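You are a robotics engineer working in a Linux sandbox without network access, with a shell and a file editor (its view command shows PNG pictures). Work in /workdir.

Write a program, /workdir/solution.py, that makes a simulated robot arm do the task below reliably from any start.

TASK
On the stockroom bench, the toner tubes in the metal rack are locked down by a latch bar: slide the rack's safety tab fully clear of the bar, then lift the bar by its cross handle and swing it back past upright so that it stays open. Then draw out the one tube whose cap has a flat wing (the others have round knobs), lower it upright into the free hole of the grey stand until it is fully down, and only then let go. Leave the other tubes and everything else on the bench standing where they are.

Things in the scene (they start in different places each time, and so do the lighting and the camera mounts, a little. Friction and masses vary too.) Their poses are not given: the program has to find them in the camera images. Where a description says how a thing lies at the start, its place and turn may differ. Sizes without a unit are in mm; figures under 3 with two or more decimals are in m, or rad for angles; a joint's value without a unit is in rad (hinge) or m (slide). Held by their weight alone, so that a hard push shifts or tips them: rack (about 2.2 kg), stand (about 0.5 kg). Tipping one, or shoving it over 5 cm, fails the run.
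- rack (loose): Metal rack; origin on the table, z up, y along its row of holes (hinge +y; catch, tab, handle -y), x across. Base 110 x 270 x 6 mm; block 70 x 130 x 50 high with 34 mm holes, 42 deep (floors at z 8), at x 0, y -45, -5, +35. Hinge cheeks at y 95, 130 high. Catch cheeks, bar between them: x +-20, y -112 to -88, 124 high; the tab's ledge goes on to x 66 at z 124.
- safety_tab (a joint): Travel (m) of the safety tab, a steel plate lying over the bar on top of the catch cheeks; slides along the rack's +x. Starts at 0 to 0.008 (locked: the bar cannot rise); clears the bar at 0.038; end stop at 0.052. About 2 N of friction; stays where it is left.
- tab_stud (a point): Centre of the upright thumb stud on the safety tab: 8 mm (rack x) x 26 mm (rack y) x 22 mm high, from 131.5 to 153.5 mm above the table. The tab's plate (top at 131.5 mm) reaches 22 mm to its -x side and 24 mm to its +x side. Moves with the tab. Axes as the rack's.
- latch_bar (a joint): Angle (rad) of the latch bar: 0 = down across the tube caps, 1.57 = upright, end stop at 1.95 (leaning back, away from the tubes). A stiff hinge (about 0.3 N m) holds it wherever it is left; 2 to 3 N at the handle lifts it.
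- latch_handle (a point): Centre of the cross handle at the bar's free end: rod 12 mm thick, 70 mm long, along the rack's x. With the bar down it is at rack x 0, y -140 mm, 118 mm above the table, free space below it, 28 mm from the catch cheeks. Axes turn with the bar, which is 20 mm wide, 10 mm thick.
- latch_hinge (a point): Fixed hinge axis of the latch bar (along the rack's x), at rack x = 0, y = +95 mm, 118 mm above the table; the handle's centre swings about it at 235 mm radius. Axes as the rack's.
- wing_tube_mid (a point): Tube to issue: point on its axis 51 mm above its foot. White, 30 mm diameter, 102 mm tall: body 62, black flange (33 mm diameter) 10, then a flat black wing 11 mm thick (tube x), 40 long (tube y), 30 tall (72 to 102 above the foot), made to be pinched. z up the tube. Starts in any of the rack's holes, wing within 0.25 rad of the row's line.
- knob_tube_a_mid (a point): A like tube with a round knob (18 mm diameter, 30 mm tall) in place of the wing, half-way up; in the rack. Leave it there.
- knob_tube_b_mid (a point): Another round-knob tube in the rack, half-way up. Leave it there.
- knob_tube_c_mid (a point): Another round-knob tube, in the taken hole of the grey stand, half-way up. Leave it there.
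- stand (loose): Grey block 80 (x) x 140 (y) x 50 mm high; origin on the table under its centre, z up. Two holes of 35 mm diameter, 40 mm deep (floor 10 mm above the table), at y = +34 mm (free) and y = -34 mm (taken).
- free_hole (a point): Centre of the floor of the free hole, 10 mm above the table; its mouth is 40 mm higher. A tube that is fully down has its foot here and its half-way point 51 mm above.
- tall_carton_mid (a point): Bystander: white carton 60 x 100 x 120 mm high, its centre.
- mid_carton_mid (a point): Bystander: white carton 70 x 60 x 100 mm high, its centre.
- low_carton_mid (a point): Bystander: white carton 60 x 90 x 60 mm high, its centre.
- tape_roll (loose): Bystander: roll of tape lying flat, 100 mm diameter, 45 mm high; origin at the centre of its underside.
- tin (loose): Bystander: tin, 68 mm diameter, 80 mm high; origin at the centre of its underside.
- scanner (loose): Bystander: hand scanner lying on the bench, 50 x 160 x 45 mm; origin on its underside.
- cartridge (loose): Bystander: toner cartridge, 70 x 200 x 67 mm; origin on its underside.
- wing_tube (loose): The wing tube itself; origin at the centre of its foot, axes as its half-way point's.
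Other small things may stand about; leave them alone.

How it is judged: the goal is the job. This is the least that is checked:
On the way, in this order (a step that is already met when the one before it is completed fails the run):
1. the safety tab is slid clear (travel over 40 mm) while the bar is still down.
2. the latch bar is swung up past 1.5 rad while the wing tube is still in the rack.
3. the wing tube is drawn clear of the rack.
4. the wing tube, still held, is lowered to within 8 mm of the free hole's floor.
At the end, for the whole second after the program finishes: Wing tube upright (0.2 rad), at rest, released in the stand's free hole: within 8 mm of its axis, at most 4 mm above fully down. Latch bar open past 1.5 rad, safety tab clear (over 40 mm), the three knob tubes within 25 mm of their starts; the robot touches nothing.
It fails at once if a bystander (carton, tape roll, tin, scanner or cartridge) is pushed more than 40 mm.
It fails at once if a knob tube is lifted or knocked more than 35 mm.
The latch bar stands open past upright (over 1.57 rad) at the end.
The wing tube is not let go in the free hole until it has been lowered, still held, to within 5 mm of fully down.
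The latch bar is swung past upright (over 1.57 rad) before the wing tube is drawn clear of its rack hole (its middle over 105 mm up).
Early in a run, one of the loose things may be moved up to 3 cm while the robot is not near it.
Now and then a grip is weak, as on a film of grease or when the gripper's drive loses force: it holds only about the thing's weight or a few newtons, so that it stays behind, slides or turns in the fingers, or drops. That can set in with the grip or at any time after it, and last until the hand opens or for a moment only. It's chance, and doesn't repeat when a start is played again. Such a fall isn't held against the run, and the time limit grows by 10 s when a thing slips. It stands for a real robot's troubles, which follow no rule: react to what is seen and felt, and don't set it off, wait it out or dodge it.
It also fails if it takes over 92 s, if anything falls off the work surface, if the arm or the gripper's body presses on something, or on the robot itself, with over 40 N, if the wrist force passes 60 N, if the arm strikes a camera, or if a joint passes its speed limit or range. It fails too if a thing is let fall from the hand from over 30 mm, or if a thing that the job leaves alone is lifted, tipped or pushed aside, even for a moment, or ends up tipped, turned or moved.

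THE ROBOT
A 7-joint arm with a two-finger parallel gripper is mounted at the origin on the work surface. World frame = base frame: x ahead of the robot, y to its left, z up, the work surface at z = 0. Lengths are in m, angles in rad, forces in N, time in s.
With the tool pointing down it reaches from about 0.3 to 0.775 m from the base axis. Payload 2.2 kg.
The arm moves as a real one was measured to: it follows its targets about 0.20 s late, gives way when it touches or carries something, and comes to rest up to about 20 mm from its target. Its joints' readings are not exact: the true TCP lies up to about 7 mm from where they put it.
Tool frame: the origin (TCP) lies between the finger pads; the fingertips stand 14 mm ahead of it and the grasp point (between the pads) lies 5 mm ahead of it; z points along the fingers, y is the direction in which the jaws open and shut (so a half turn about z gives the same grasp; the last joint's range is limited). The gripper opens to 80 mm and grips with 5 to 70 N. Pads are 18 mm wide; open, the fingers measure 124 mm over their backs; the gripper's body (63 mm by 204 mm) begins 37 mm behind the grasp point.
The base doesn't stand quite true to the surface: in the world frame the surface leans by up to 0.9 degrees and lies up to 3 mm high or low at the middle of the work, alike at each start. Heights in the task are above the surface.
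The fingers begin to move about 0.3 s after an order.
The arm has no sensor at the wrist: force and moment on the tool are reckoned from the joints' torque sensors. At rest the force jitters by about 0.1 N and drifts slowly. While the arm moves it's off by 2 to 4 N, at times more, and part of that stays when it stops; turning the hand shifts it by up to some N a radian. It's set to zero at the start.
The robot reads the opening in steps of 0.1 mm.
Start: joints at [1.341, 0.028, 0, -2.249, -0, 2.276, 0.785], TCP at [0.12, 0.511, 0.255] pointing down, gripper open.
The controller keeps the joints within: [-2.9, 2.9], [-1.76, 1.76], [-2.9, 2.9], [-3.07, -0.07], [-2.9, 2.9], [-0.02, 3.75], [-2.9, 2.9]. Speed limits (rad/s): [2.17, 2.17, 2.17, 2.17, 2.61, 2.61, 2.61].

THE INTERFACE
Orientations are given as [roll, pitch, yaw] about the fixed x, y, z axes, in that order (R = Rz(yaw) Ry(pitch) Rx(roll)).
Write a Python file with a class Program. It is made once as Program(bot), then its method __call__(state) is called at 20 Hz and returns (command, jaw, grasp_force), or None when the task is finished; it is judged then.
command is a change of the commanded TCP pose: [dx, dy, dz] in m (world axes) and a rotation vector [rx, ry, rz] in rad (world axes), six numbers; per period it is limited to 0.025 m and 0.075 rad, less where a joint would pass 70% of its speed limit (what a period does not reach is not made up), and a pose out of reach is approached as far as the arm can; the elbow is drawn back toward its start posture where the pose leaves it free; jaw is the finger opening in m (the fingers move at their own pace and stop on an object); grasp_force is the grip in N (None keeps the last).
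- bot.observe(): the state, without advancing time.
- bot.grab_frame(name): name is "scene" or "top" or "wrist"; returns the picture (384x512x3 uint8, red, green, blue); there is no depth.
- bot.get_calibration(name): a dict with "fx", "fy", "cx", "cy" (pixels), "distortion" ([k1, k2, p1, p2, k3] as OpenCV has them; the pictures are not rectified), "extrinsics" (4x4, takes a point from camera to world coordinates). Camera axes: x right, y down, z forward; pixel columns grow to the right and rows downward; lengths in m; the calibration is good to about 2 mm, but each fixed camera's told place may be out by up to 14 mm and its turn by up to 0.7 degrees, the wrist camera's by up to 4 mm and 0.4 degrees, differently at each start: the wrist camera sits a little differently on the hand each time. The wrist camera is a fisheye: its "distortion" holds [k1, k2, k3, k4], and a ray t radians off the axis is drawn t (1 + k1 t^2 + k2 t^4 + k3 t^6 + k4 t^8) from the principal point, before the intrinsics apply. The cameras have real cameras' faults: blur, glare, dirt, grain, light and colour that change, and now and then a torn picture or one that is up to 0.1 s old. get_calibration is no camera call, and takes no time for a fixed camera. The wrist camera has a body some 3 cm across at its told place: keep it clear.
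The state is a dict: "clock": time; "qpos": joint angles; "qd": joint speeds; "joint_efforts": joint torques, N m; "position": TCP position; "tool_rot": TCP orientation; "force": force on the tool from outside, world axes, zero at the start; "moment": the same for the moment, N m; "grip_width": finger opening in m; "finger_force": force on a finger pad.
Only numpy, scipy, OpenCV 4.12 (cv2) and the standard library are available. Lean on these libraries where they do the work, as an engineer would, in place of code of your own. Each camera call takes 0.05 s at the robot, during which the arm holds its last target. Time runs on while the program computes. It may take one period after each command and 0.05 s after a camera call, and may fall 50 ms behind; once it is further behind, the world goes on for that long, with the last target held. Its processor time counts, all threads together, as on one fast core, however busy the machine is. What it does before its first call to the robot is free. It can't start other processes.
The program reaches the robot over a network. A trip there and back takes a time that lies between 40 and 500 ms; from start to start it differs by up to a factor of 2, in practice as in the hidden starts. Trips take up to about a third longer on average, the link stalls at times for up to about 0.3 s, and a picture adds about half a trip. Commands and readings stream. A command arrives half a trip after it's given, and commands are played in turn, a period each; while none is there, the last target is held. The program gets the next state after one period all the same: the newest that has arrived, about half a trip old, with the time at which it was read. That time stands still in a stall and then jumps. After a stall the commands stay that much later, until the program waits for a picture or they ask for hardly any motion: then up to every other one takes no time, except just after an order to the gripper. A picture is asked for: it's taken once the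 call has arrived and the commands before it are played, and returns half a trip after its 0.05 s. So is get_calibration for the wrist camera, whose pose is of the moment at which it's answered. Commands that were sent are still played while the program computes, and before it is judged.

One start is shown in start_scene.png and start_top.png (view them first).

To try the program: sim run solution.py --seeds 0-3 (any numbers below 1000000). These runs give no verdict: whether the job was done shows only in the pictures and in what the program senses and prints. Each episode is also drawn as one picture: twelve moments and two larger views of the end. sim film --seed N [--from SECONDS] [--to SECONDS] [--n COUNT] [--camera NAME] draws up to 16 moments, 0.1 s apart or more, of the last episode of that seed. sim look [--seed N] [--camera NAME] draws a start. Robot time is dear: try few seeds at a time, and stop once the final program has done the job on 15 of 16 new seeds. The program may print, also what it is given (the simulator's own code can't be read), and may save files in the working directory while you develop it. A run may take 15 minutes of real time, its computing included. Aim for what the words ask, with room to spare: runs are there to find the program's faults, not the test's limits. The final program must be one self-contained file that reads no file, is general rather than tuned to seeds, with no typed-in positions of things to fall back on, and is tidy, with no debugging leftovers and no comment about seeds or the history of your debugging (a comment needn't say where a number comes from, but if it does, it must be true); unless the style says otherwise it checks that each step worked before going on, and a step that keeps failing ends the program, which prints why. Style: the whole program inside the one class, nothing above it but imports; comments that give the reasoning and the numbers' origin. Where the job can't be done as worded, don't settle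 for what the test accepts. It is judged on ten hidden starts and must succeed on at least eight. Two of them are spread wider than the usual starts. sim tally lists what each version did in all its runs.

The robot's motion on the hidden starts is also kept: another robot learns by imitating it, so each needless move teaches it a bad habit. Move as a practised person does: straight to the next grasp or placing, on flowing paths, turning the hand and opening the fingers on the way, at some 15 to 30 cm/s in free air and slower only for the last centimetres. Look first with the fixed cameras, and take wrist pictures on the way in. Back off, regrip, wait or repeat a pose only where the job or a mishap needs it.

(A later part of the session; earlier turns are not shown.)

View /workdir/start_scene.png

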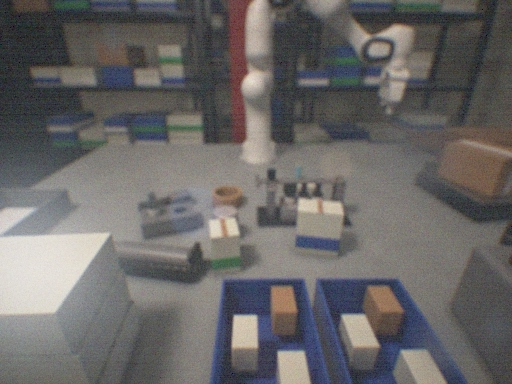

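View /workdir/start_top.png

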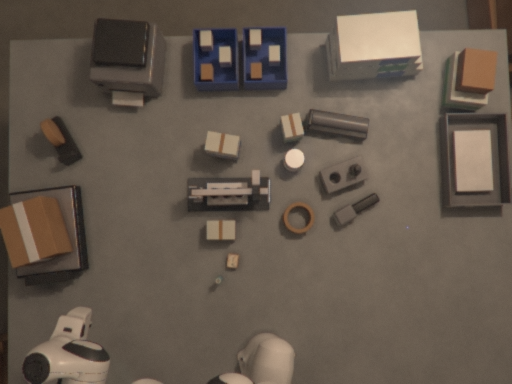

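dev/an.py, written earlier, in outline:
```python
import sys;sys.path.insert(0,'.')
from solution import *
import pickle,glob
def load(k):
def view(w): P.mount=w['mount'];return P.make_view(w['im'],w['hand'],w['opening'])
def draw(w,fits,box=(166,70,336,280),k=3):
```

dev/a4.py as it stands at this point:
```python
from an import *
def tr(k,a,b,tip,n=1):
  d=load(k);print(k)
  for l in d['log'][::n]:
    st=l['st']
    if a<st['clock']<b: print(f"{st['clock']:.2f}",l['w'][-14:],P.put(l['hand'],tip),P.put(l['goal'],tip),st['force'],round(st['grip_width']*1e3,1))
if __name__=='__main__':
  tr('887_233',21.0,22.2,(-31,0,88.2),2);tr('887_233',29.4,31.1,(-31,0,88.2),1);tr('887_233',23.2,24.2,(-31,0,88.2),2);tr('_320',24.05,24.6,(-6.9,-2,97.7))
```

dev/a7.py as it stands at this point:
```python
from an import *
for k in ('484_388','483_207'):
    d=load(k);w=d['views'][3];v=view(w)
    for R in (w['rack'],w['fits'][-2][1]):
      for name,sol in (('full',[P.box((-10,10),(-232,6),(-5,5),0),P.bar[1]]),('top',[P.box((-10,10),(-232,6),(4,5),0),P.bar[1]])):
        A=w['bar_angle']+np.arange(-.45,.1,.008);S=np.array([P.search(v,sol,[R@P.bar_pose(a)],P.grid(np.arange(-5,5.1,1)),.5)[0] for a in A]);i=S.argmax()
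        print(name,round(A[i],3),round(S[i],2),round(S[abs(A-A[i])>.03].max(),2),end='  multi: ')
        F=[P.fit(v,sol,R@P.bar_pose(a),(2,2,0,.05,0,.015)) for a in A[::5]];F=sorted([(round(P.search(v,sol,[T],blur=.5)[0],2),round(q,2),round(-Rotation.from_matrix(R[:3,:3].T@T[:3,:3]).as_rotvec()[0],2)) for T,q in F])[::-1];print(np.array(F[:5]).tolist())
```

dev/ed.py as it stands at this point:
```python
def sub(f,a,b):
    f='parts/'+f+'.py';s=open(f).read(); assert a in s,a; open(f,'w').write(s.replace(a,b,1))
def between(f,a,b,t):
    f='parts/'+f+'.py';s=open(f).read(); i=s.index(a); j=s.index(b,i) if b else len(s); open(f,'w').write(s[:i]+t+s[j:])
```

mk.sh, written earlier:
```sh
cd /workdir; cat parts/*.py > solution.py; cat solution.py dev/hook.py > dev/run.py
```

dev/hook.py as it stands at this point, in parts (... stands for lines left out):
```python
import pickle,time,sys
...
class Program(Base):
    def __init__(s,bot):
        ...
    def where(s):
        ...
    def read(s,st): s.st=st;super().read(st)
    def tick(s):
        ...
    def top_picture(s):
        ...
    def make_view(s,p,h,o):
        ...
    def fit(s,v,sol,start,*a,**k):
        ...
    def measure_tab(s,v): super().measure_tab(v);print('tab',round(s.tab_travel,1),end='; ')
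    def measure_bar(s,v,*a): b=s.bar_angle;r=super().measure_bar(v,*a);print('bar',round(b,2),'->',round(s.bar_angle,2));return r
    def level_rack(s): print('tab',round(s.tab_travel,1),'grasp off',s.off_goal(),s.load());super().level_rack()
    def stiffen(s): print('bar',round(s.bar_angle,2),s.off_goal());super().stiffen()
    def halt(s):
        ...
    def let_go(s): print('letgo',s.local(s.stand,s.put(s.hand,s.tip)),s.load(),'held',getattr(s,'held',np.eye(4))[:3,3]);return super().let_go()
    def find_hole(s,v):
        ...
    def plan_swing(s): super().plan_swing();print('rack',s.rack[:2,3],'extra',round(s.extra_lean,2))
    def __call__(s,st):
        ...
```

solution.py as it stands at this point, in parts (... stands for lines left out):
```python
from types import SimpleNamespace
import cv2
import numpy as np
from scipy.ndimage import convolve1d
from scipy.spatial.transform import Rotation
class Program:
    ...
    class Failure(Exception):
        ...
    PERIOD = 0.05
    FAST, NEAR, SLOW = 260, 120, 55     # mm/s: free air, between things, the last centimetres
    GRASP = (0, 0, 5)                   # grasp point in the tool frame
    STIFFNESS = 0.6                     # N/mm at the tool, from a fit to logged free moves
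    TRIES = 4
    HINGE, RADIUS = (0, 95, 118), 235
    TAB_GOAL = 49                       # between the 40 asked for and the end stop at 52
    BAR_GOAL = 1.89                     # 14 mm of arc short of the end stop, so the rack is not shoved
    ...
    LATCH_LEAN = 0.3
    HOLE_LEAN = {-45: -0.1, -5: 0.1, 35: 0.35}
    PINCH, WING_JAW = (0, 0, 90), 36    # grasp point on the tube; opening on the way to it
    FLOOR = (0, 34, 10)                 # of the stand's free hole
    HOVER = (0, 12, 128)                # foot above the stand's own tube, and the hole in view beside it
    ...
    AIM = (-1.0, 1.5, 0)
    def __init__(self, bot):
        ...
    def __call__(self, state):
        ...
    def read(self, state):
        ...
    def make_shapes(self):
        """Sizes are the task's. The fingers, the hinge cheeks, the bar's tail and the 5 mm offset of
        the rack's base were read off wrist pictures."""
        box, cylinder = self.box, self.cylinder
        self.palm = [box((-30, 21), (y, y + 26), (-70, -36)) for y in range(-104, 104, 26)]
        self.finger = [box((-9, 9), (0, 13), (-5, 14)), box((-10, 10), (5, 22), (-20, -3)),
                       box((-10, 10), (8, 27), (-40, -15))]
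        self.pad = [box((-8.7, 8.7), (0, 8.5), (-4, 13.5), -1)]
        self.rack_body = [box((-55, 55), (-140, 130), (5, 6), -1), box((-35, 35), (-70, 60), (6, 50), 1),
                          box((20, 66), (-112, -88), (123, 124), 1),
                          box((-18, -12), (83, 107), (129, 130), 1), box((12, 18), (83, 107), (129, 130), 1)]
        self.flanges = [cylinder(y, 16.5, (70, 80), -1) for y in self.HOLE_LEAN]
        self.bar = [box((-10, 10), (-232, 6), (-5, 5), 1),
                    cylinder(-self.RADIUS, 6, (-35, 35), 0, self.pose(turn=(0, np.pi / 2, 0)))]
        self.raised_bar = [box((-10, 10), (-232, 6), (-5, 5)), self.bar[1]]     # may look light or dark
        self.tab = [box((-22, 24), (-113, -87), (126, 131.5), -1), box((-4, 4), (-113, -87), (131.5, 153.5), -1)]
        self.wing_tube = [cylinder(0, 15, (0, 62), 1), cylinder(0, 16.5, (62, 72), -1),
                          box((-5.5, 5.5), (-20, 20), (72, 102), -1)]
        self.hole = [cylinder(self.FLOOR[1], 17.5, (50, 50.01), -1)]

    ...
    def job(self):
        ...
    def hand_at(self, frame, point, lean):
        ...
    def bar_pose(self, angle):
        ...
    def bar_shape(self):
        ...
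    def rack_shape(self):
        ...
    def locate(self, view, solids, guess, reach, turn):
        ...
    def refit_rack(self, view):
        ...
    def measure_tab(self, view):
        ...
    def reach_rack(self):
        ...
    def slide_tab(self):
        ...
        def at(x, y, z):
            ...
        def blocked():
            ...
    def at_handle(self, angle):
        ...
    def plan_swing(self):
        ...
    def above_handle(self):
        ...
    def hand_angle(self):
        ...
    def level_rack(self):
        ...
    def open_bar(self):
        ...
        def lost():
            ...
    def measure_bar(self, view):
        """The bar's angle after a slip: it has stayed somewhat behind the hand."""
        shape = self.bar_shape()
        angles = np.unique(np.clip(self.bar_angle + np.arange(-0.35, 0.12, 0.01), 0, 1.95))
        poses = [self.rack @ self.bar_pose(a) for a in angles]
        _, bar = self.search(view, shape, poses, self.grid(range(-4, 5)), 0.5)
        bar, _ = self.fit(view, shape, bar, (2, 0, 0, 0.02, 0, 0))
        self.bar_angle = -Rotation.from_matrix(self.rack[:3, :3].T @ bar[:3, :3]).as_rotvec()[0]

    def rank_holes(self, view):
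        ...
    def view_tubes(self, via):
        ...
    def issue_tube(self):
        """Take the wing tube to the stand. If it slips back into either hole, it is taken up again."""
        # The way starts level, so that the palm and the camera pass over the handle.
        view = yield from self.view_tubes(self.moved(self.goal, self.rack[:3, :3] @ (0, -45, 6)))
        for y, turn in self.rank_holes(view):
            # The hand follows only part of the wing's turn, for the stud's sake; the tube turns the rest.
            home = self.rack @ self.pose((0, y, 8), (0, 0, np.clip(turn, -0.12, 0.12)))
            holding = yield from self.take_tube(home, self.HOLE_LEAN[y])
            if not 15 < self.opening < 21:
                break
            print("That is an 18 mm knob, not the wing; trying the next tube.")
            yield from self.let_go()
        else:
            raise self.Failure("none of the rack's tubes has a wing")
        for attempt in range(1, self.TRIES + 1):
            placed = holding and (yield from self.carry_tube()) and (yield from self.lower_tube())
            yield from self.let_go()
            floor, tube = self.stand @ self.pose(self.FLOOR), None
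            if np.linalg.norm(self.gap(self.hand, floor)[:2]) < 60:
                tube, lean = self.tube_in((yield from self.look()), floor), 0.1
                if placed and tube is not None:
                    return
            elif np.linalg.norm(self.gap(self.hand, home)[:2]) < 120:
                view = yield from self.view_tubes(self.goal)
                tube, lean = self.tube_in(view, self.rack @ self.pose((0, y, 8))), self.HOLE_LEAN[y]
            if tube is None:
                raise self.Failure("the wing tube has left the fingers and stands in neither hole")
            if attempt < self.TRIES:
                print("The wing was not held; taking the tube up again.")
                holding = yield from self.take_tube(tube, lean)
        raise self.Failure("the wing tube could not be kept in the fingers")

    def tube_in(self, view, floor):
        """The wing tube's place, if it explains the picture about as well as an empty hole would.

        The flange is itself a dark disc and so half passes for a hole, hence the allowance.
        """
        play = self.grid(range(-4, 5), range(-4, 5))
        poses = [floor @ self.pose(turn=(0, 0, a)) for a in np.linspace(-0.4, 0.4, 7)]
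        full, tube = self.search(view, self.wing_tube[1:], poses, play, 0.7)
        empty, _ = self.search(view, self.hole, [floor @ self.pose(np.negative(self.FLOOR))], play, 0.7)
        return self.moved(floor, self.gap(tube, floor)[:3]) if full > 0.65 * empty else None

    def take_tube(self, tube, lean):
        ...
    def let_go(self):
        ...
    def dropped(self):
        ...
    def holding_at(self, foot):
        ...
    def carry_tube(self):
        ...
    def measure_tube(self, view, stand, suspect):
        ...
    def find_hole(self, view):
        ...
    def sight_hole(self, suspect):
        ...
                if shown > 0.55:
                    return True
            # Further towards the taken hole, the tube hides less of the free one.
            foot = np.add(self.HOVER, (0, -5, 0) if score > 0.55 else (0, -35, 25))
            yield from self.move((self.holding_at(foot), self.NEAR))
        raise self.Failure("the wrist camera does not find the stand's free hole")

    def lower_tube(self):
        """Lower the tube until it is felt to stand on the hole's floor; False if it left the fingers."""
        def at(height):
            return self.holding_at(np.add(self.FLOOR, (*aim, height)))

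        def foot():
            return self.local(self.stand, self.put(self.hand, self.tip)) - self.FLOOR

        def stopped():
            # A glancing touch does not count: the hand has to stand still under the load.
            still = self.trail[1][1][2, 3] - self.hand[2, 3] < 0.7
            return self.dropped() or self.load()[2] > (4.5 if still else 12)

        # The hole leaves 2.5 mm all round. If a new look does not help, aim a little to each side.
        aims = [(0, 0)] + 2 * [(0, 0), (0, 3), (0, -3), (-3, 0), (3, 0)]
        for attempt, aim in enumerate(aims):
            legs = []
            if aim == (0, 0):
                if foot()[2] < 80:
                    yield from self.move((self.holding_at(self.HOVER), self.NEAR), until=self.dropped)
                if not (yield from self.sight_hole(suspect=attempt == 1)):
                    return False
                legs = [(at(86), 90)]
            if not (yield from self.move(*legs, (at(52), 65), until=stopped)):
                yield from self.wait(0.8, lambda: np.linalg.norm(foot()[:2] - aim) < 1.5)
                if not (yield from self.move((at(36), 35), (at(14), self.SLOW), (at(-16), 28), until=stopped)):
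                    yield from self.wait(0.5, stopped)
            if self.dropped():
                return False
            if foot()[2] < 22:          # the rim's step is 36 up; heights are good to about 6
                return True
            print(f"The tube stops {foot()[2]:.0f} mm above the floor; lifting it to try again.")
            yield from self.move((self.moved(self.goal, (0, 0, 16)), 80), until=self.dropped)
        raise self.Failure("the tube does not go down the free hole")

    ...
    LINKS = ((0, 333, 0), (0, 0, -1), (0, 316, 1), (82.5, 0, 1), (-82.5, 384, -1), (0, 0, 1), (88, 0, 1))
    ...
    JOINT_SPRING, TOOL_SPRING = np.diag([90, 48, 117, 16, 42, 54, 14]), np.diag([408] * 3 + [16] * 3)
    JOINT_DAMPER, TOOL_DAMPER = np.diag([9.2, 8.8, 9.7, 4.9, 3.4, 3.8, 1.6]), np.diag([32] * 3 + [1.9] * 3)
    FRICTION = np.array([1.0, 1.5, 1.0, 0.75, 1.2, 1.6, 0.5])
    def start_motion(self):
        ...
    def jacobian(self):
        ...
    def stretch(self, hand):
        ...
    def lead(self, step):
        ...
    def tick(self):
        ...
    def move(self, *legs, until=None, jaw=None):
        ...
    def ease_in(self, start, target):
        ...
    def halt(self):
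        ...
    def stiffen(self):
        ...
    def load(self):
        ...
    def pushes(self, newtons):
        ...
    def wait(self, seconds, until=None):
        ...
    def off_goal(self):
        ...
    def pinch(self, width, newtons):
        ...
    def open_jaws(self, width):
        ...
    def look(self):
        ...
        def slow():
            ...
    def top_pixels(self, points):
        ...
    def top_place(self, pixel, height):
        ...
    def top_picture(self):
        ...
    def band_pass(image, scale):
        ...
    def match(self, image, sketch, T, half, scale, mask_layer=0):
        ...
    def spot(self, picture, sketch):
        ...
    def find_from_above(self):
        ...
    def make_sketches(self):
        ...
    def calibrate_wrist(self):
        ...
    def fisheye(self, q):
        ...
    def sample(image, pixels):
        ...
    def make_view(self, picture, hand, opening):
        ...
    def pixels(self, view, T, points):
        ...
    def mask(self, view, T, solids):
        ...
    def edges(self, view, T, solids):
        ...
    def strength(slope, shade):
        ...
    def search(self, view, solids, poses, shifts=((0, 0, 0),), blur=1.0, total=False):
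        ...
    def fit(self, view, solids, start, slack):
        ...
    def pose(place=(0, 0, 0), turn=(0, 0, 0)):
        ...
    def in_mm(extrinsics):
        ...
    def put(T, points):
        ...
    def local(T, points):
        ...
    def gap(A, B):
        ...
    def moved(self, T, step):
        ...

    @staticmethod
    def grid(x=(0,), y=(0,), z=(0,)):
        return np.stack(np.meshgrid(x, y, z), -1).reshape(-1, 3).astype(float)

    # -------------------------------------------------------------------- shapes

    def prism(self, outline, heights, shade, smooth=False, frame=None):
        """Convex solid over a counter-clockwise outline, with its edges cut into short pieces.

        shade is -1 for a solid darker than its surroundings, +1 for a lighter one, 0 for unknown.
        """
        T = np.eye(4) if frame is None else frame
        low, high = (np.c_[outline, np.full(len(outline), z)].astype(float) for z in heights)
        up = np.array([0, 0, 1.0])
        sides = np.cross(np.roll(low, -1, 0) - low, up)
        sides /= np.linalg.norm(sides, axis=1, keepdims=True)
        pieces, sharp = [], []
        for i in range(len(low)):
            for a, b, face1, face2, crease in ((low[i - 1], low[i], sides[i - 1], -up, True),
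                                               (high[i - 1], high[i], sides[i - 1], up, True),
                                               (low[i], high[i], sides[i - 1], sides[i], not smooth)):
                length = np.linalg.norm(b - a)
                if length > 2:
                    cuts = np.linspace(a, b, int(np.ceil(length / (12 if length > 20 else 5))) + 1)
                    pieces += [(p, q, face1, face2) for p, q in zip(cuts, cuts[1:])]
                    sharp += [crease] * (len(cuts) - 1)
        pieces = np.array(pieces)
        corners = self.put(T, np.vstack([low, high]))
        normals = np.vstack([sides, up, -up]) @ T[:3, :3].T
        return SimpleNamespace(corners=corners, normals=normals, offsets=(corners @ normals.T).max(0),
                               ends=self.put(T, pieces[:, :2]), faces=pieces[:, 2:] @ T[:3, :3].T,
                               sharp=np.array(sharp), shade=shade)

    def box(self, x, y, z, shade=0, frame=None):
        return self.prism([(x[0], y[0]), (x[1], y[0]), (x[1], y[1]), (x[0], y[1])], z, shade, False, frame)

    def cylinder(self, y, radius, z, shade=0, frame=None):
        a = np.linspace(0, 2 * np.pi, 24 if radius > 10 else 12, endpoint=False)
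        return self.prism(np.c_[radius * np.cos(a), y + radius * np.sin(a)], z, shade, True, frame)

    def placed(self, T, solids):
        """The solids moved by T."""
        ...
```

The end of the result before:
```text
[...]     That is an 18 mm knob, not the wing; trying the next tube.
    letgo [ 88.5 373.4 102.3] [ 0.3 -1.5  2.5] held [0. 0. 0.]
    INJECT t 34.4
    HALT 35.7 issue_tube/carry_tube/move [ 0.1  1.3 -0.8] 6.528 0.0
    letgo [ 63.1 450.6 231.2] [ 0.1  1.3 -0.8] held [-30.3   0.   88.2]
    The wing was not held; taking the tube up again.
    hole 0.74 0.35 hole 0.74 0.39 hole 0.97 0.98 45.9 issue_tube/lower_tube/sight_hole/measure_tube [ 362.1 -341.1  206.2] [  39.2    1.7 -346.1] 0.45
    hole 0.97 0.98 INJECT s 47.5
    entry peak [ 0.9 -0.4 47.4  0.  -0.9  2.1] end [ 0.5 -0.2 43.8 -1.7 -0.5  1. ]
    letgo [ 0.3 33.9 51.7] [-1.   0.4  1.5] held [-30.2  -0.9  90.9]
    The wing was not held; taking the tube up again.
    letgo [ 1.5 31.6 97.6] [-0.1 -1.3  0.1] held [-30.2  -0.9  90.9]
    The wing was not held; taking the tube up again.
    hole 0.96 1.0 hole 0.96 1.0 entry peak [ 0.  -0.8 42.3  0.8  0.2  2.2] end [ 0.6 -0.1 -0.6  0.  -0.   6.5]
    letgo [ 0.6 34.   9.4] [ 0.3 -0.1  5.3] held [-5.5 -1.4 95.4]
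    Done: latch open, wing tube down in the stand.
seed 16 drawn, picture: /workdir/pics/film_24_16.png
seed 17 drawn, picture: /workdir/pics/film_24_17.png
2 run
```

```bash
cd /workdir; cat > dev/a7.py <<'E'
from an import *
from a4 import tr
I=[]
d=load('575_139');I.append(draw(d['views'][-1],[],(186,130,326,280),3));tr('575_139',37.9,40.3,(9.9,0,96),3)
d=load('574_422')
for w in d['views'][3:6]: I.append(draw(w,w['fits'][-1:],(186,130,326,280),3))
for w in d['views'][-4:]: I.append(draw(w,[],(186,130,326,280),3))
tile(I,4);t=d['views'][-4]['t'];tr('574_422',t,t+3.2,(0,0,5),4);print(P.put(d['views'][-1]['stand'],P.FLOOR))
def sc(w,F):
    v=view(w);play=P.grid(range(-4,5),range(-4,5));poses=[F@P.pose(turn=(0,0,a)) for a in np.linspace(-.4,.4,7)]
    return round(P.search(v,P.wing_tube[1:],poses,play,.7)[0],2).item(),round(P.search(v,P.hole,[F@P.pose(np.negative(P.FLOOR))],play,.7)[0],2).item()
for i in range(3,len(glob.glob('data/r_*'))):
    d=load(i);w=d['views'][-1];print(sc(w,w['stand']@P.pose(P.FLOOR)),end=' ')
E
python3 dev/a7.py
```

View /workdir/m.png

```text
575_139
37.93 ower_tube/move [ 512.4 -317.2   61.7] [ 511.9 -317.3   49.3] [-0.4 -3.4 -1. ] 10.7
38.08 ower_tube/move [ 512.4 -317.3   60.8] [ 511.9 -317.3   42.3] [ 0.  -1.7 -2.2] 10.7
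38.23 ower_tube/move [ 512.3 -317.2   57.5] [ 511.9 -317.3   34.2] [-1.8  0.7 -1.2] 10.7
38.38 ower_tube/move [ 511.9 -317.2   51.8] [ 511.9 -317.3   26.9] [ 0.5 -0.6 -0.8] 10.7
38.53 ower_tube/move [ 512.1 -317.5   46. ] [ 511.9 -317.3   21.6] [ 0.5 -1.2  0.8] 13.3
38.68 ower_tube/move [ 512.4 -317.8   39.6] [ 511.9 -317.3   17.4] [-1.9 -0.5  0.1] 13.5
38.83 ower_tube/move [ 512.3 -317.8   32.3] [ 511.9 -317.3   13.2] [-1.3  0.9  1.3] 12.4
38.98 open_jaws/wait [ 513.8 -318.4   31.1] [ 513.8 -318.4   31.1] [-1.5 -0.7  6.3] 10.5
39.13 open_jaws/wait [ 514.1 -318.6   31. ] [ 513.8 -318.4   31.1] [-1.8 -0.5  8.4] 10.5
39.28 open_jaws/wait [ 514.5 -318.9   31. ] [ 513.8 -318.4   31.1] [-1.  -0.1  3.1] 10.5
39.43 open_jaws/wait [ 514.5 -319.    30.8] [ 513.8 -318.4   31.1] [-1.1  0.4  1.8] 10.5
39.58 open_jaws/wait [ 514.6 -318.9   30.7] [ 513.8 -318.4   31.1] [-1.1  0.2  0.5] 15.2
39.73 be/let_go/move [ 514.6 -318.6   30.6] [ 513.8 -318.4   31.9] [-1.4  0.1  0.8] 29.5
39.88 be/let_go/move [ 514.7 -318.5   30.6] [ 513.8 -318.4   41. ] [-0.6  0.3 -0. ] 35.8
40.03 be/let_go/move [ 514.7 -318.6   30.6] [ 513.8 -318.4   60.3] [-0.3  0.8  0.1] 36.0
40.18 be/let_go/move [ 514.7 -318.5   31.7] [ 513.8 -318.4   73.7] [-0.9 -0.9 -0.2] 36.0
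574_422
50.54 take_tube/move [ 374.8 -312.2  192.8] [ 375.9 -313.2  185.9] [ 1.1 -0.2  1.4] 36.0
50.74 take_tube/move [ 374.5 -312.   191.1] [ 375.7 -313.8  170.8] [ 1.3 -0.8  2.5] 36.0
50.94 take_tube/move [ 373.7 -314.5  180.9] [ 375.2 -314.9  142.4] [0.7 2.2 0.8] 36.0
51.14 take_tube/move [ 372.9 -316.5  157.7] [ 375.  -315.5  122.9] [0.6 0.4 1.9] 36.0
51.34 take_tube/move [ 375.6 -313.7  131.4] [ 375.  -315.5  111.6] [0.7 0.8 0.9] 36.0
51.54 take_tube/move [ 377.2 -312.9  114.2] [ 375.  -315.5  101.9] [2.4 0.8 1.8] 36.0
51.74 take_tube/move [ 376.5 -315.   104. ] [ 375.  -315.5   99. ] [0.7 1.9 1.6] 36.0
51.94 ube/pinch/wait [ 375.2 -316.5   97.5] [ 375.  -315.5   99. ] [1.5 0.1 2.6] 36.0
52.14 ube/pinch/wait [ 375.4 -317.    96.5] [ 375.  -315.5   99. ] [-0.  -0.5  1.9] 36.0
52.34 ube/pinch/wait [ 375.7 -316.9   96.6] [ 375.  -315.5   99. ] [0.8 0.5 1.7] 30.6
52.54 ube/pinch/wait [ 375.9 -316.7   96.6] [ 375.  -315.5   99. ] [0.4 0.2 1.6] 30.6
52.74 ube/pinch/wait [ 376.  -316.6   96.6] [ 375.  -315.5   99. ] [0.4 0.  1.8] 30.6
52.94 ube/pinch/wait [ 376.  -316.5   96.6] [ 375.  -315.5   99. ] [ 1.  -0.4  1.8] 30.6
53.14 ube/pinch/wait [ 376.  -316.5   96.6] [ 375.  -315.5   99. ] [ 0.9 -0.1  1.8] 30.6
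53.34 ube/pinch/wait [ 376.  -316.4   96.6] [ 375.  -315.5   99. ] [ 1.  -0.6  2.4] 30.6
53.54 open_jaws/wait [ 376.1 -316.3   96.6] [ 375.  -315.5   99. ] [1.  0.1 2. ] 30.6
[ 379.5 -312.     9.8]
(0.48, 0.55) (0.66, 0.59) (0.63, 0.48) (0.76, 0.64) (0.71, 0.73) (0.65, 0.47) (0.67, 0.44) (0.56, 0.47) (0.67, 0.57) (0.66, 0.46) (0.71, 0.49) (0.68, 0.55) (0.57, 0.55) (0.63, 0.58) (0.52, 0.5) (0.54, 0.43) (0.64, 0.54) (0.42, 0.66)
```

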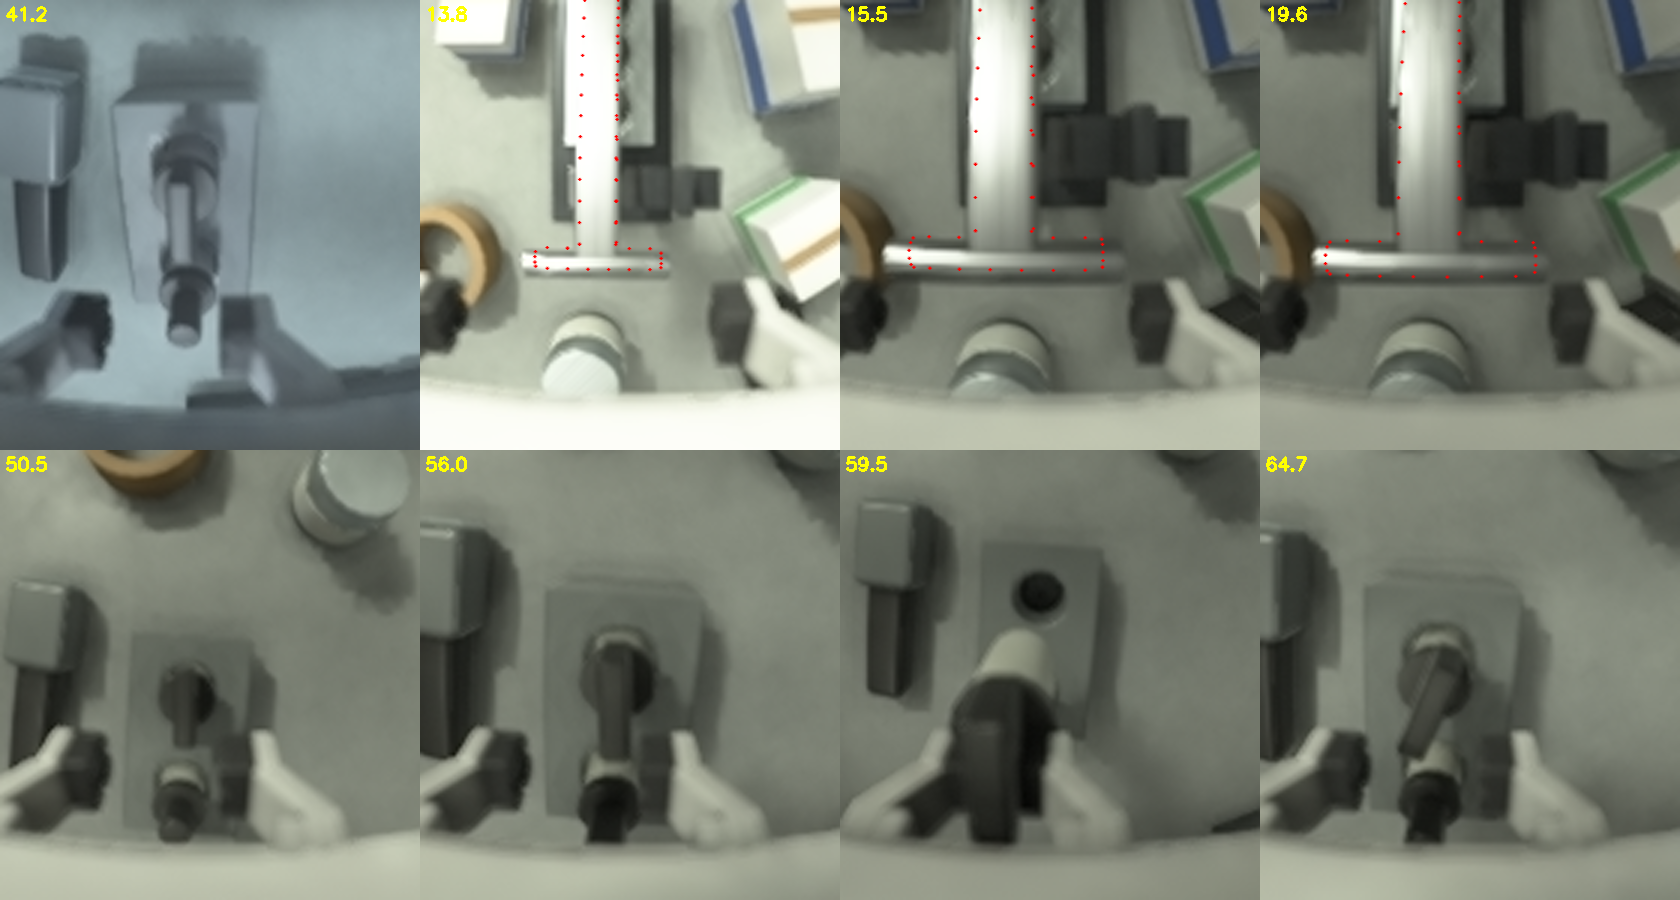

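```bash
cd /workdir; cat > dev/a7.py <<'E'
from an import *
d=load('574_422');print([(round(l['st']['clock'],1),l['jaw'],round(l['st']['grip_width']*1e3,1),round(l['st']['finger_force'],1)) for l in d['log'][::5] if l['st']['clock']>51.8])
import copy
def heavy(n):
    r=copy.copy(P.bar[1]);end=abs(r.ends[:,0,0]-r.ends[:,1,0])<1;k=np.where(end,n,1)
    r.ends,r.faces,r.sharp=[np.repeat(a,k,0) for a in (r.ends,r.faces,r.sharp)];return r
for k,tr in (('484_388',.78),('483_207',1.37),('575_139',.88),('574_422',.19)):
  d=load(k)
  for w in d['views']:
    if w['w'].startswith('open_bar'):
      v=view(w);print(tr,end=': ')
      for n in (1,4,10):
        A=tr+np.arange(-.25,.25,.01);S=np.array([P.search(v,[P.raised_bar[0],heavy(n)],[w['rack']@P.bar_pose(a)],P.grid(range(-4,5),(-2,0,2)),.5)[0] for a in A]);i=S.argmax();print(round(A[i],2),round(S[i],2),round(S[abs(A-A[i])>.035].max(),2),end=' | ')
      print()
E
python3 dev/a7.py; sim film --seed 17 --from 51.5 --to 64 --n 12 --camera wrist
```

```text
[(51.9, 0, 36.0, 0.4), (52.1, 0, 36.0, 0.1), (52.4, 0, 30.6, 40.0), (52.6, 0, 30.6, 40.0), (52.9, 0, 30.6, 40.0), (53.1, 0, 30.6, 40.0), (53.4, 0, 30.6, 40.0), (53.6, 36, 30.6, 40.0), (53.9, 36, 30.7, 21.1), (54.1, 36, 35.9, 0.0), (54.4, 36, 36.0, 0.0), (54.6, 36, 36.0, 0.0), (54.9, 36, 36.0, 0.0), (55.1, 36, 36.0, 0.0), (55.4, 36, 36.0, 0.0), (55.6, 36, 36.0, 0.0), (56.0, 36, 36.0, 0.0), (56.3, 36, 36.0, 0.0), (56.5, 36, 36.0, 0.0), (56.8, 36, 36.0, 0.0), (57.0, 36, 36.0, 0.0), (57.3, 0, 36.0, 3.4), (57.5, 0, 29.1, 4.7), (57.8, 0, 10.7, 43.4), (58.0, 0, 10.7, 43.4), (58.3, 0, 10.7, 43.0), (58.5, 0, 10.7, 43.0), (58.8, 0, 10.7, 42.9), (59.0, 0, 10.7, 42.9), (59.3, 0, 10.7, 42.9), (59.7, 0, 10.7, 42.9), (60.0, 0, 10.7, 42.9), (60.2, 0, 10.7, 42.9), (60.5, 0, 10.7, 42.9), (60.7, 0, 10.7, 42.9), (61.0, 0, 10.7, 42.9), (61.2, 0, 10.7, 42.9), (61.5, 0, 10.7, 42.9), (61.7, 0, 10.7, 42.9), (62.0, 0, 10.7, 42.9), (62.2, 0, 10.7, 42.9), (62.5, 0, 10.7, 42.9), (62.7, 0, 10.7, 42.9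), (63.0, 36, 10.7, 42.7), (63.2, 36, 10.7, 42.7), (63.5, 36, 22.4, 0.5), (63.7, 36, 35.9, 0.0), (64.0, 36, 36.0, 0.0), (64.2, 36, 36.0, 0.0), (64.5, 36, 36.0, 0.0)]
0.78: 0.81 0.54 0.54 | 0.81 0.56 0.52 | 0.81 0.57 0.55 | 
1.37: 1.34 0.5 0.49 | 1.34 0.48 0.47 | 1.37 0.54 0.48 | 
0.88: 0.88 0.57 0.49 | 0.88 0.58 0.44 | 0.88 0.58 0.44 | 
0.88: 0.89 0.43 0.39 | 0.89 0.45 0.45 | 1.01 0.55 0.47 | 
0.19: 0.26 0.69 0.67 | 0.25 0.64 0.63 | 0.22 0.6 0.59 | 
0.19: 0.23 0.73 0.73 | 0.22 0.69 0.62 | 0.22 0.65 0.57 | 
0.19: 0.17 0.7 0.68 | 0.2 0.61 0.57 | 0.43 0.59 0.58 | 
picture: /workdir/pics/part_0_17.png
```

View /workdir/pics/part_0_17.png

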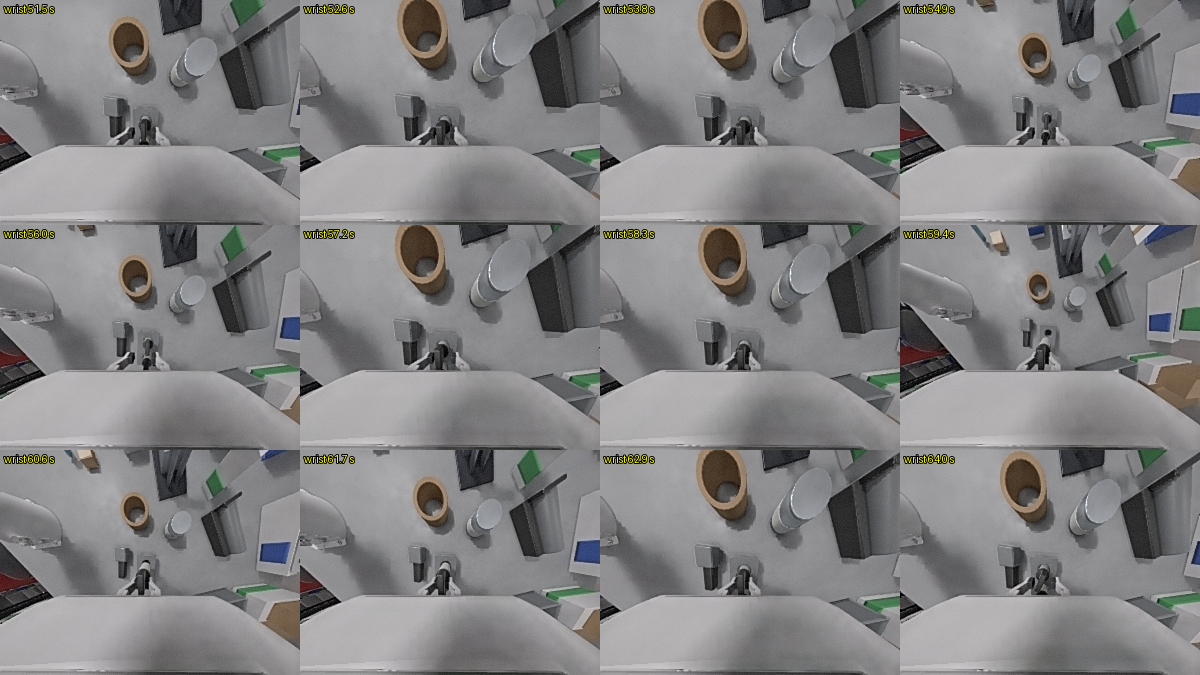

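```bash
cd /workdir; PYTHONPATH=dev python3 - <<'E'
from ed import *
j='1_job';h='0_head';g='5_geom'
sub(j,"full > 0.65 * empty","full > 0.5 * empty")
sub(j,'if it explains the picture about as well as an empty hole would.','unless an empty hole explains the picture far better.')
sub(j,"floor, tube = self.stand @ self.pose(self.FLOOR), None","# The hole's picture says little about height, and its floor was felt about 4 mm higher in trials.\n            floor, tube = self.stand @ self.pose(np.add(self.FLOOR, (0, 0, 4))), None")
sub(j,"        shape = self.bar_shape()\n","        shape = self.raised_bar\n")
between(h,"        self.bar = [","        self.tab = [",'''        across = self.pose(turn=(0, np.pi / 2, 0))
        self.bar = [box((-10, 10), (-232, 6), (-5, 5), 1), cylinder(-self.RADIUS, 6, (-35, 35), 0, across)]
        # Raised, the bar may look light or dark, and it is the handle's length that tells its distance.
        self.raised_bar = [box((-10, 10), (-232, 6), (-5, 5)), cylinder(-self.RADIUS, 6, (-35, 35), 0, across, 4)]
''')
sub(g,"smooth=False, frame=None):","smooth=False, frame=None, rim_weight=1):")
sub(g,"0 for unknown.\n","0 for unknown.\n        The edges round its two ends count rim_weight times.\n")
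between(g,"            for a, b, face1","                length =",'''            rims = [(low[i - 1], low[i], sides[i - 1], -up, True), (high[i - 1], high[i], sides[i - 1], up, True)]
            upright = (low[i], high[i], sides[i - 1], sides[i], not smooth)
            for a, b, face1, face2, crease in rim_weight * rims + [upright]:
''')
sub(g,"def box(self, x, y, z, shade=0, frame=None)","def box(self, x, y, z, shade=0)");sub(g,"z, shade, False, frame)","z, shade)")
sub(g,"z, shade=0, frame=None):","z, shade=0, frame=None, rim_weight=1):");sub(g,"True, frame)","True, frame, rim_weight)")
E
sh mk.sh; awk 'length>120' solution.py; sim run solution.py --seeds 100-107 | grep -v -e printed | sed 's/(forces smoothed.*limit)//'
```

```text
seed 100: ran (29.22 s, 0.42 s of it while the program computed)
  peaks : {'wrist_N': 5.59, 'joint_speed': 0.38}
    Done: latch open, wing tube down in the stand.
seed 101: ran (34.26 s, 0.47 s of it while the program computed)
  peaks : {'wrist_N': 5.71, 'joint_speed': 0.4}
    The tube stops 40 mm above the floor; lifting it to try again.
    Done: latch open, wing tube down in the stand.
seed 102: ran (30.64 s, 0.43 s of it while the program computed)
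  peaks : {'wrist_N': 4.81, 'joint_speed': 0.38}
    Done: latch open, wing tube down in the stand.
seed 103: ran (29.29 s, 0.41 s of it while the program computed)
  peaks : {'wrist_N': 5.62, 'joint_speed': 0.37}
    Done: latch open, wing tube down in the stand.
seed 104: ran (43.88 s, 0.47 s of it while the program computed)
  peaks : {'wrist_N': 8.78, 'joint_speed': 0.41}
    The tube stops 39 mm above the floor; lifting it to try again.
    The tube stops 39 mm above the floor; lifting it to try again.
    The tube stops 43 mm above the floor; lifting it to try again.
    The tube stops 39 mm above the floor; lifting it to try again.
    The tube stops 43 mm above the floor; lifting it to try again.
    Done: latch open, wing tube down in the stand.
seed 105: ran (30.04 s, 0.5 s of it while the program computed)
  peaks : {'wrist_N': 7.43, 'joint_speed': 0.33}
    Done: latch open, wing tube down in the stand.
seed 106: ran (34.98 s, 0.58 s of it while the program computed)
  peaks : {'wrist_N': 8.11, 'joint_speed': 0.36}
    The tube stops 42 mm above the floor; lifting it to try again.
    Done: latch open, wing tube down in the stand.
seed 107: ran (33.86 s, 0.56 s of it while the program computed)
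  peaks : {'wrist_N': 4.6, 'joint_speed': 0.37}
    The tube stops 39 mm above the floor; lifting it to try again.
    Done: latch open, wing tube down in the stand.
seed 100 drawn, picture: /workdir/pics/film_32_100.png
seed 101 drawn, picture: /workdir/pics/film_32_101.png
seed 102 drawn, picture: /workdir/pics/film_32_102.png
seed 103 drawn, picture: /workdir/pics/film_32_103.png
seed 104 drawn, picture: /workdir/pics/film_32_104.png
seed 105 drawn, picture: /workdir/pics/film_32_105.png
seed 106 drawn, picture: /workdir/pics/film_32_106.png
seed 107 drawn, picture: /workdir/pics/film_32_107.png
8 run
```

```bash
cd /workdir; cp solution.py dev/v1_solution.py; sim run dev/run.py --seeds 104,106,107 | grep -v -e printed -e drawn -e tab -e "bar " | sed 's/(forces smoothed.*limit)//'; cat > dev/a8.py <<'E'
from an import *
I=[]
for i in (-3,-2,-1):
    d=load(i);print(sorted(glob.glob('data/r_*'))[i],'mount',d['views'][0]['fits'][0][1][:3,3],[(Rotation.from_matrix(w['fits'][-1][1][:3,:3]).as_euler('xyz')*1000).round() for w in d['views'][1:4]])
    V=[w for w in d['views'] if 'sight' in w['w']][:2]
    I+=[draw(V[0],[],(216,160,276,240),7)]+[draw(w,[w['fits'][1],w['fits'][-1]],(216,160,276,240),7) for w in (V*2)[:2]]
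    for w in V: print(P.put(w['fits'][-1][1],(0,34,50)),P.local(w['hand'],P.put(w['fits'][1][1],(0,0,-90))),V[0]['held'][:3,3])
tile(I,3)
E
python3 dev/a8.py
```

View /workdir/m.png

```text
seed 104: ran (29.69 s, 0.42 s of it while the program computed)
  peaks : {'wrist_N': 4.54, 'joint_speed': 0.41}
    data/r_2217980_400.pkl
    rack [559.  155.4] extra 0.0
    hole 0.83 0.78 hole 0.83 0.78 entry peak [-0.1  0.1 49.9 -0.5  1.4  1.2] end [0.6 0.3 6.3 0.7 0.4 5.7]
    letgo [ 0.6 34.2 16.3] [1.  0.5 5.8] held [-31.2  -0.   89.8]
    Done: latch open, wing tube down in the stand.
seed 106: ran (30.53 s, 0.5 s of it while the program computed)
  peaks : {'wrist_N': 5.12, 'joint_speed': 0.36}
    data/r_2217981_144.pkl
    rack [564.8 160.1] extra 0.0
    hole 0.91 0.79 hole 0.91 0.77 entry peak [ 0.2  0.2 41.8 -1.4  2.3  3.9] end [0.  0.8 6.5 1.6 2.3 4.6]
    letgo [ 0.  34.8 16.4] [1.4 2.4 4.8] held [-30.6  -1.7  90.2]
    Done: latch open, wing tube down in the stand.
seed 107: ran (29.52 s, 0.47 s of it while the program computed)
  peaks : {'wrist_N': 6.0, 'joint_speed': 0.37}
    data/r_2217980_96.pkl
    rack [560.6 197.9] extra 0.0
    hole 0.84 0.69 hole 0.85 0.66 entry peak [-0.6 -0.2 39.1 -1.2  0.5  9.7] end [ 0.6  0.7  3.5 -1.7  1.   5.3]
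    letgo [ 0.6 34.7 13.4] [-1.5  1.4  5.2] held [-27.8  -1.1  90.1]
    Done: latch open, wing tube down in the stand.
3 run
data/r_2217980_400.pkl mount [-1.5 -1.7 -1.4] [array([ -15.,   -7., -288.]), array([ -27.,   -7., -277.]), array([ -25.,  -27., -260.])]
[ 605.7 -332.2   50.7] [-31.2  -0.   89.8] [-31.6   0.   89.6]
data/r_2217980_96.pkl mount [0.2 0.6 0.5] [array([-25.,   3., 154.]), array([-28.,   1., 151.]), array([-18.,  -8., 144.])]
[ 676.2 -249.1   50.1] [-27.8  -1.1  90.1] [-30.1   0.   89. ]
data/r_2217981_144.pkl mount [ 1.   0.  -1.8] [array([ -4.,   6., -45.]), array([-29.,  -0., -33.]), array([-16., -13., -43.])]
[ 504.  -309.5   49.3] [-30.6  -1.7  90.2] [-31.3   0.   89.9]
```

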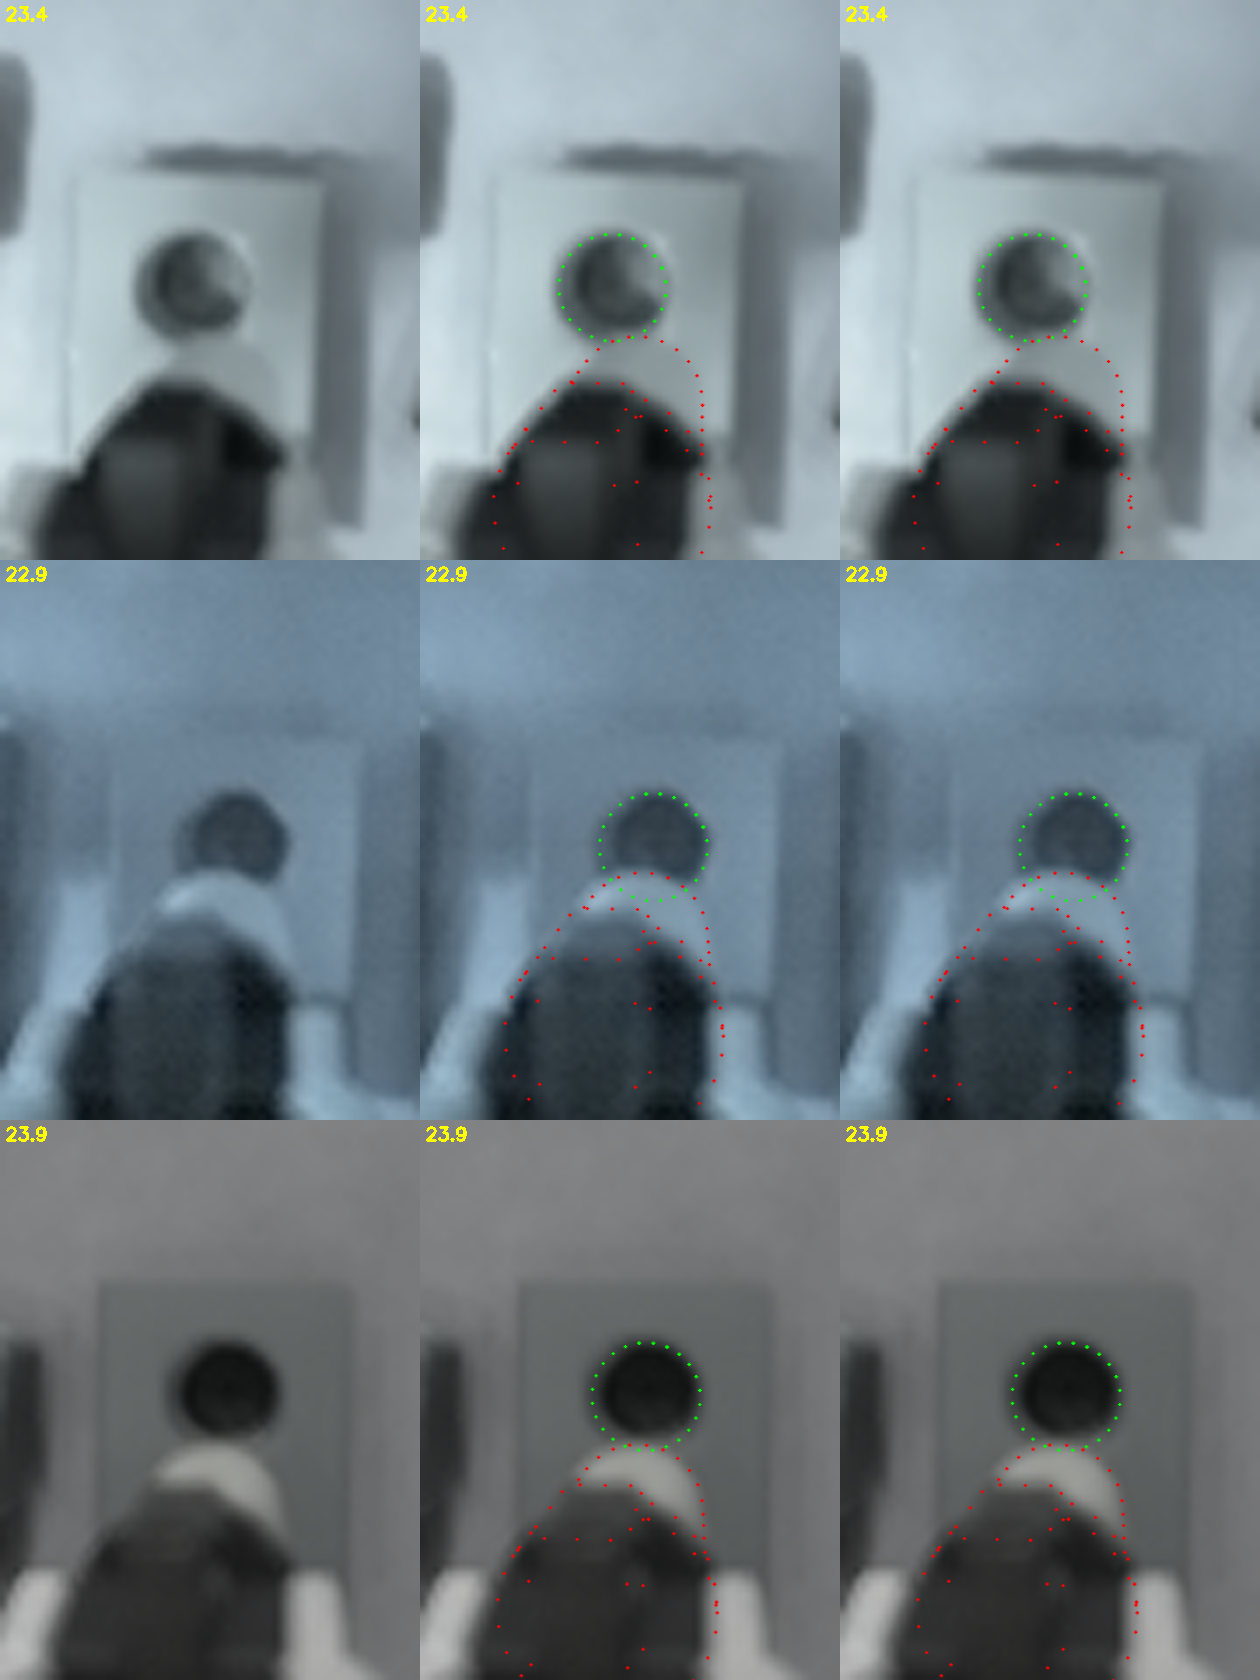

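```bash
cd /workdir; PYTHONPATH=dev python3 - <<'E'
from ed import *
between('1_job',"    def lower_tube",None,'''    def over_floor(self, x, y, z):
        return self.holding_at(np.add(self.FLOOR, (x, y, z)))

    def foot(self):
        """Where the held tube's foot is, from the middle of the free hole's floor."""
        return self.local(self.stand, self.put(self.hand, self.tip)) - self.FLOOR

    def stopped(self):
        """The tube is lost or bears on something; for a light load the hand must stand still under it."""
        still = self.trail[1][1][2, 3] - self.hand[2, 3] < 0.7
        return self.dropped() or self.load()[2] > (4.5 if still else 12)

    def sink(self, x, y):
        """Go straight down until stopped, slowly past the mouth and near the floor."""
        legs = [(self.over_floor(x, y, z), speed) for z, speed in ((36, 35), (14, self.SLOW), (-16, 28))
                if z < self.foot()[2]]
        if not (yield from self.move(*legs, until=self.stopped)):
            yield from self.wait(0.5, self.stopped)

    def stir(self):
        """Slide the foot round on the mouth under a light load; returns whether it found the bore.

        Shadows in the hole can shift its picture by 2 mm, and 4 mm below the rim there is a flat step
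        that catches the foot without guiding it. Friction takes up part of the circle's radius.
        """
        x, y, z = self.foot()
        angles = np.linspace(0.5, 4 * np.pi, 25)
        radii = np.minimum(2 + 1.5 * angles, 4.5 + 0.2 * angles)
        self.soft = np.diag([0.0, 0, 1])        # giving way, aiming 13 mm too deep presses with about 3 N
        entered = yield from self.move(*[(self.over_floor(x + r * np.cos(a), y + r * np.sin(a), z - 13), 25)
                                         for a, r in zip(angles, radii)],
                                       until=lambda: self.dropped() or self.foot()[2] < z - 5.5)
        self.stiffen()
        return entered

    def lower_tube(self):
        """Lower the tube until it is felt to stand on the hole's floor; False if it left the fingers."""
        for attempt in range(self.TRIES):
            if not (yield from self.sight_hole(suspect=attempt % 2 == 1)):
                return False
            if not (yield from self.move((self.over_floor(0, 0, 86), 90), (self.over_floor(0, 0, 52), 65),
                                         until=self.stopped)):
                yield from self.wait(0.8, lambda: np.linalg.norm(self.foot()[:2]) < 1.5)    # of 2.5 mm play
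                yield from self.sink(0, 0)
            if self.foot()[2] > self.DEEP and (yield from self.stir()):
                yield from self.sink(*self.foot()[:2])
            if self.dropped():
                return False
            if self.foot()[2] < self.DEEP:
                return True
            print(f"The tube stops {self.foot()[2]:.0f} mm above the floor; lifting it to look again.")
            yield from self.move((self.moved(self.goal, (0, 0, 25)), 80), (self.holding_at(self.HOVER), self.NEAR),
                                 until=self.dropped)
        raise self.Failure("the tube does not go down the free hole")

''')
sub('0_head',"    HOVER =","    DEEP = 22                           # a foot stopped lower than this is on the floor, not the mouth (36 up)\n    HOVER =")
E
sed -i "s/def stiffen(s): print('bar'/def stiffen(s): print('stiffen',round(s.clock,1),'bar'/" dev/hook.py
sh mk.sh; cat dev/run.py > dev/exp.py; cat >> dev/exp.py <<'E'
B2=Program
class Program(B2):
    def halt(s): Base.halt(s)
    def stiffen(s): Base.stiffen(s)
    def lower_tube(s):
        yield from s.sight_hole(False);S=s.stand
        for aim in [(3.5,0),(-3.5,0),(0,3.5),(0,-3.5),(3,3),(-3,-3),(-3,3),(3,-3)]:
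            yield from s.move((s.over_floor(*aim,54),70));yield from s.wait(.4)
            yield from s.move((s.over_floor(*aim,15),35),until=lambda:s.stopped() or s.foot()[2]<34)
            a=s.foot();t=s.clock;n=len(s.log)
            if a[2]>34:
                ok=yield from s.stir();F=np.array([l['st']['force']-s.tare for l in s.log[n:]])
                print(aim,a,ok,round(s.clock-t,1),s.foot(),'Fz',F[8:,2].mean().round(1),'Fxy',np.hypot(*F[:,:2].T).max().round(1))
            else: print(aim,'clear')
            yield from s.move((s.moved(s.goal,(0,0,54-s.foot()[2])),80))
        r=yield from super().lower_tube();print('stand moved',s.gap(s.stand,S)[:2]);return r
E
sim run dev/exp.py --seeds 104,5 | grep -v -e printed -e drawn -e tab | sed 's/(forces smoothed.*limit)//'
```

```text
seed 104: ran (76.71 s, 0.8 s of it while the program computed)
  peaks : {'wrist_N': 6.46, 'joint_speed': 0.42}
    data/r_2219097_400.pkl
    rack [559.  155.3] extra 0.0
    hole 0.8 0.79 23.4 issue_tube/lower_tube/sight_hole/measure_tube [ 623.9 -350.2  205.4] [110.6   0.5 277. ] 0.36
    hole 0.78 0.76 (3.5, 0) clear
    (-3.5, 0) [-4.2  0.8 43.6] False 3.7 [-4.4 -1.1 43.8] Fz 2.9 Fxy 2.6
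    (0, 3.5) [-0.2  4.3 43.1] False 3.7 [ 0.6  2.3 39.4] Fz 2.6 Fxy 3.7
    (0, -3.5) [-1.  -1.6 39.8] False 3.7 [-0.1 -2.8 40. ] Fz 2.7 Fxy 4.6
    (3, 3) [ 1.9  3.1 39.1] True 2.3 [ 4.   3.2 32.8] Fz 2.3 Fxy 2.9
    (-3, -3) [-2.4 -2.1 43.7] False 3.7 [-0.3 -3.7 40.2] Fz 3.0 Fxy 3.5
    (-3, 3) [-3.5  3.  43.5] False 3.8 [-2.7  0.6 43.7] Fz 3.1 Fxy 3.3
    (3, -3) clear
    hole 0.48 0.28 65.7 issue_tube/lower_tube/lower_tube/sight_hole/measure_tube [ 607.3 -334.6  150.3] [327.1   0.6 250.6] 0.24
    hole 0.48 0.28 hole 0.93 1.0 hole 0.93 1.0 stand moved [-0.9 -2.1]
    letgo [ 1.8 37.1 14.7] [ 0.1 -1.4  4.7] held [-31.6  -0.4  88.4]
    Done: latch open, wing tube down in the stand.
seed 5: ran (67.07 s, 0.62 s of it while the program computed)
  peaks : {'wrist_N': 12.22, 'joint_speed': 0.36}
    data/r_2219097_187.pkl
    rack [518.9 274.1] extra 0.0
    hole 0.94 1.0 hole 0.94 1.0 (3.5, 0) clear
    (-3.5, 0) clear
    (0, 3.5) clear
    (0, -3.5) [ 1.  -3.  41.4] True 3.1 [-1.9 -2.7 35.8] Fz 2.7 Fxy 3.1
    (3, 3) [ 4.8  3.1 44.7] True 3.5 [ 3.8 -1.4 38.4] Fz 2.8 Fxy 3.0
    (-3, -3) [-4.1 -2.9 45. ] True 2.5 [-2.4 -1.  38.6] Fz 2.0 Fxy 2.7
    (-3, 3) [-2.3  2.7 40.3] True 3.5 [-3.2  0.1 34.5] Fz 3.0 Fxy 5.1
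    (3, -3) [ 6.7 -3.2 45.3] False 3.7 [ 7.4 -6.4 45.5] Fz 2.8 Fxy 3.7
    hole 0.8 0.58 hole 0.8 0.58 stand moved [-2.2  2.2]
    letgo [ 0.8 34.8 14.2] [-1.  -0.6  5. ] held [ 9.2 -1.  95.4]
    Done: latch open, wing tube down in the stand.
2 run
```

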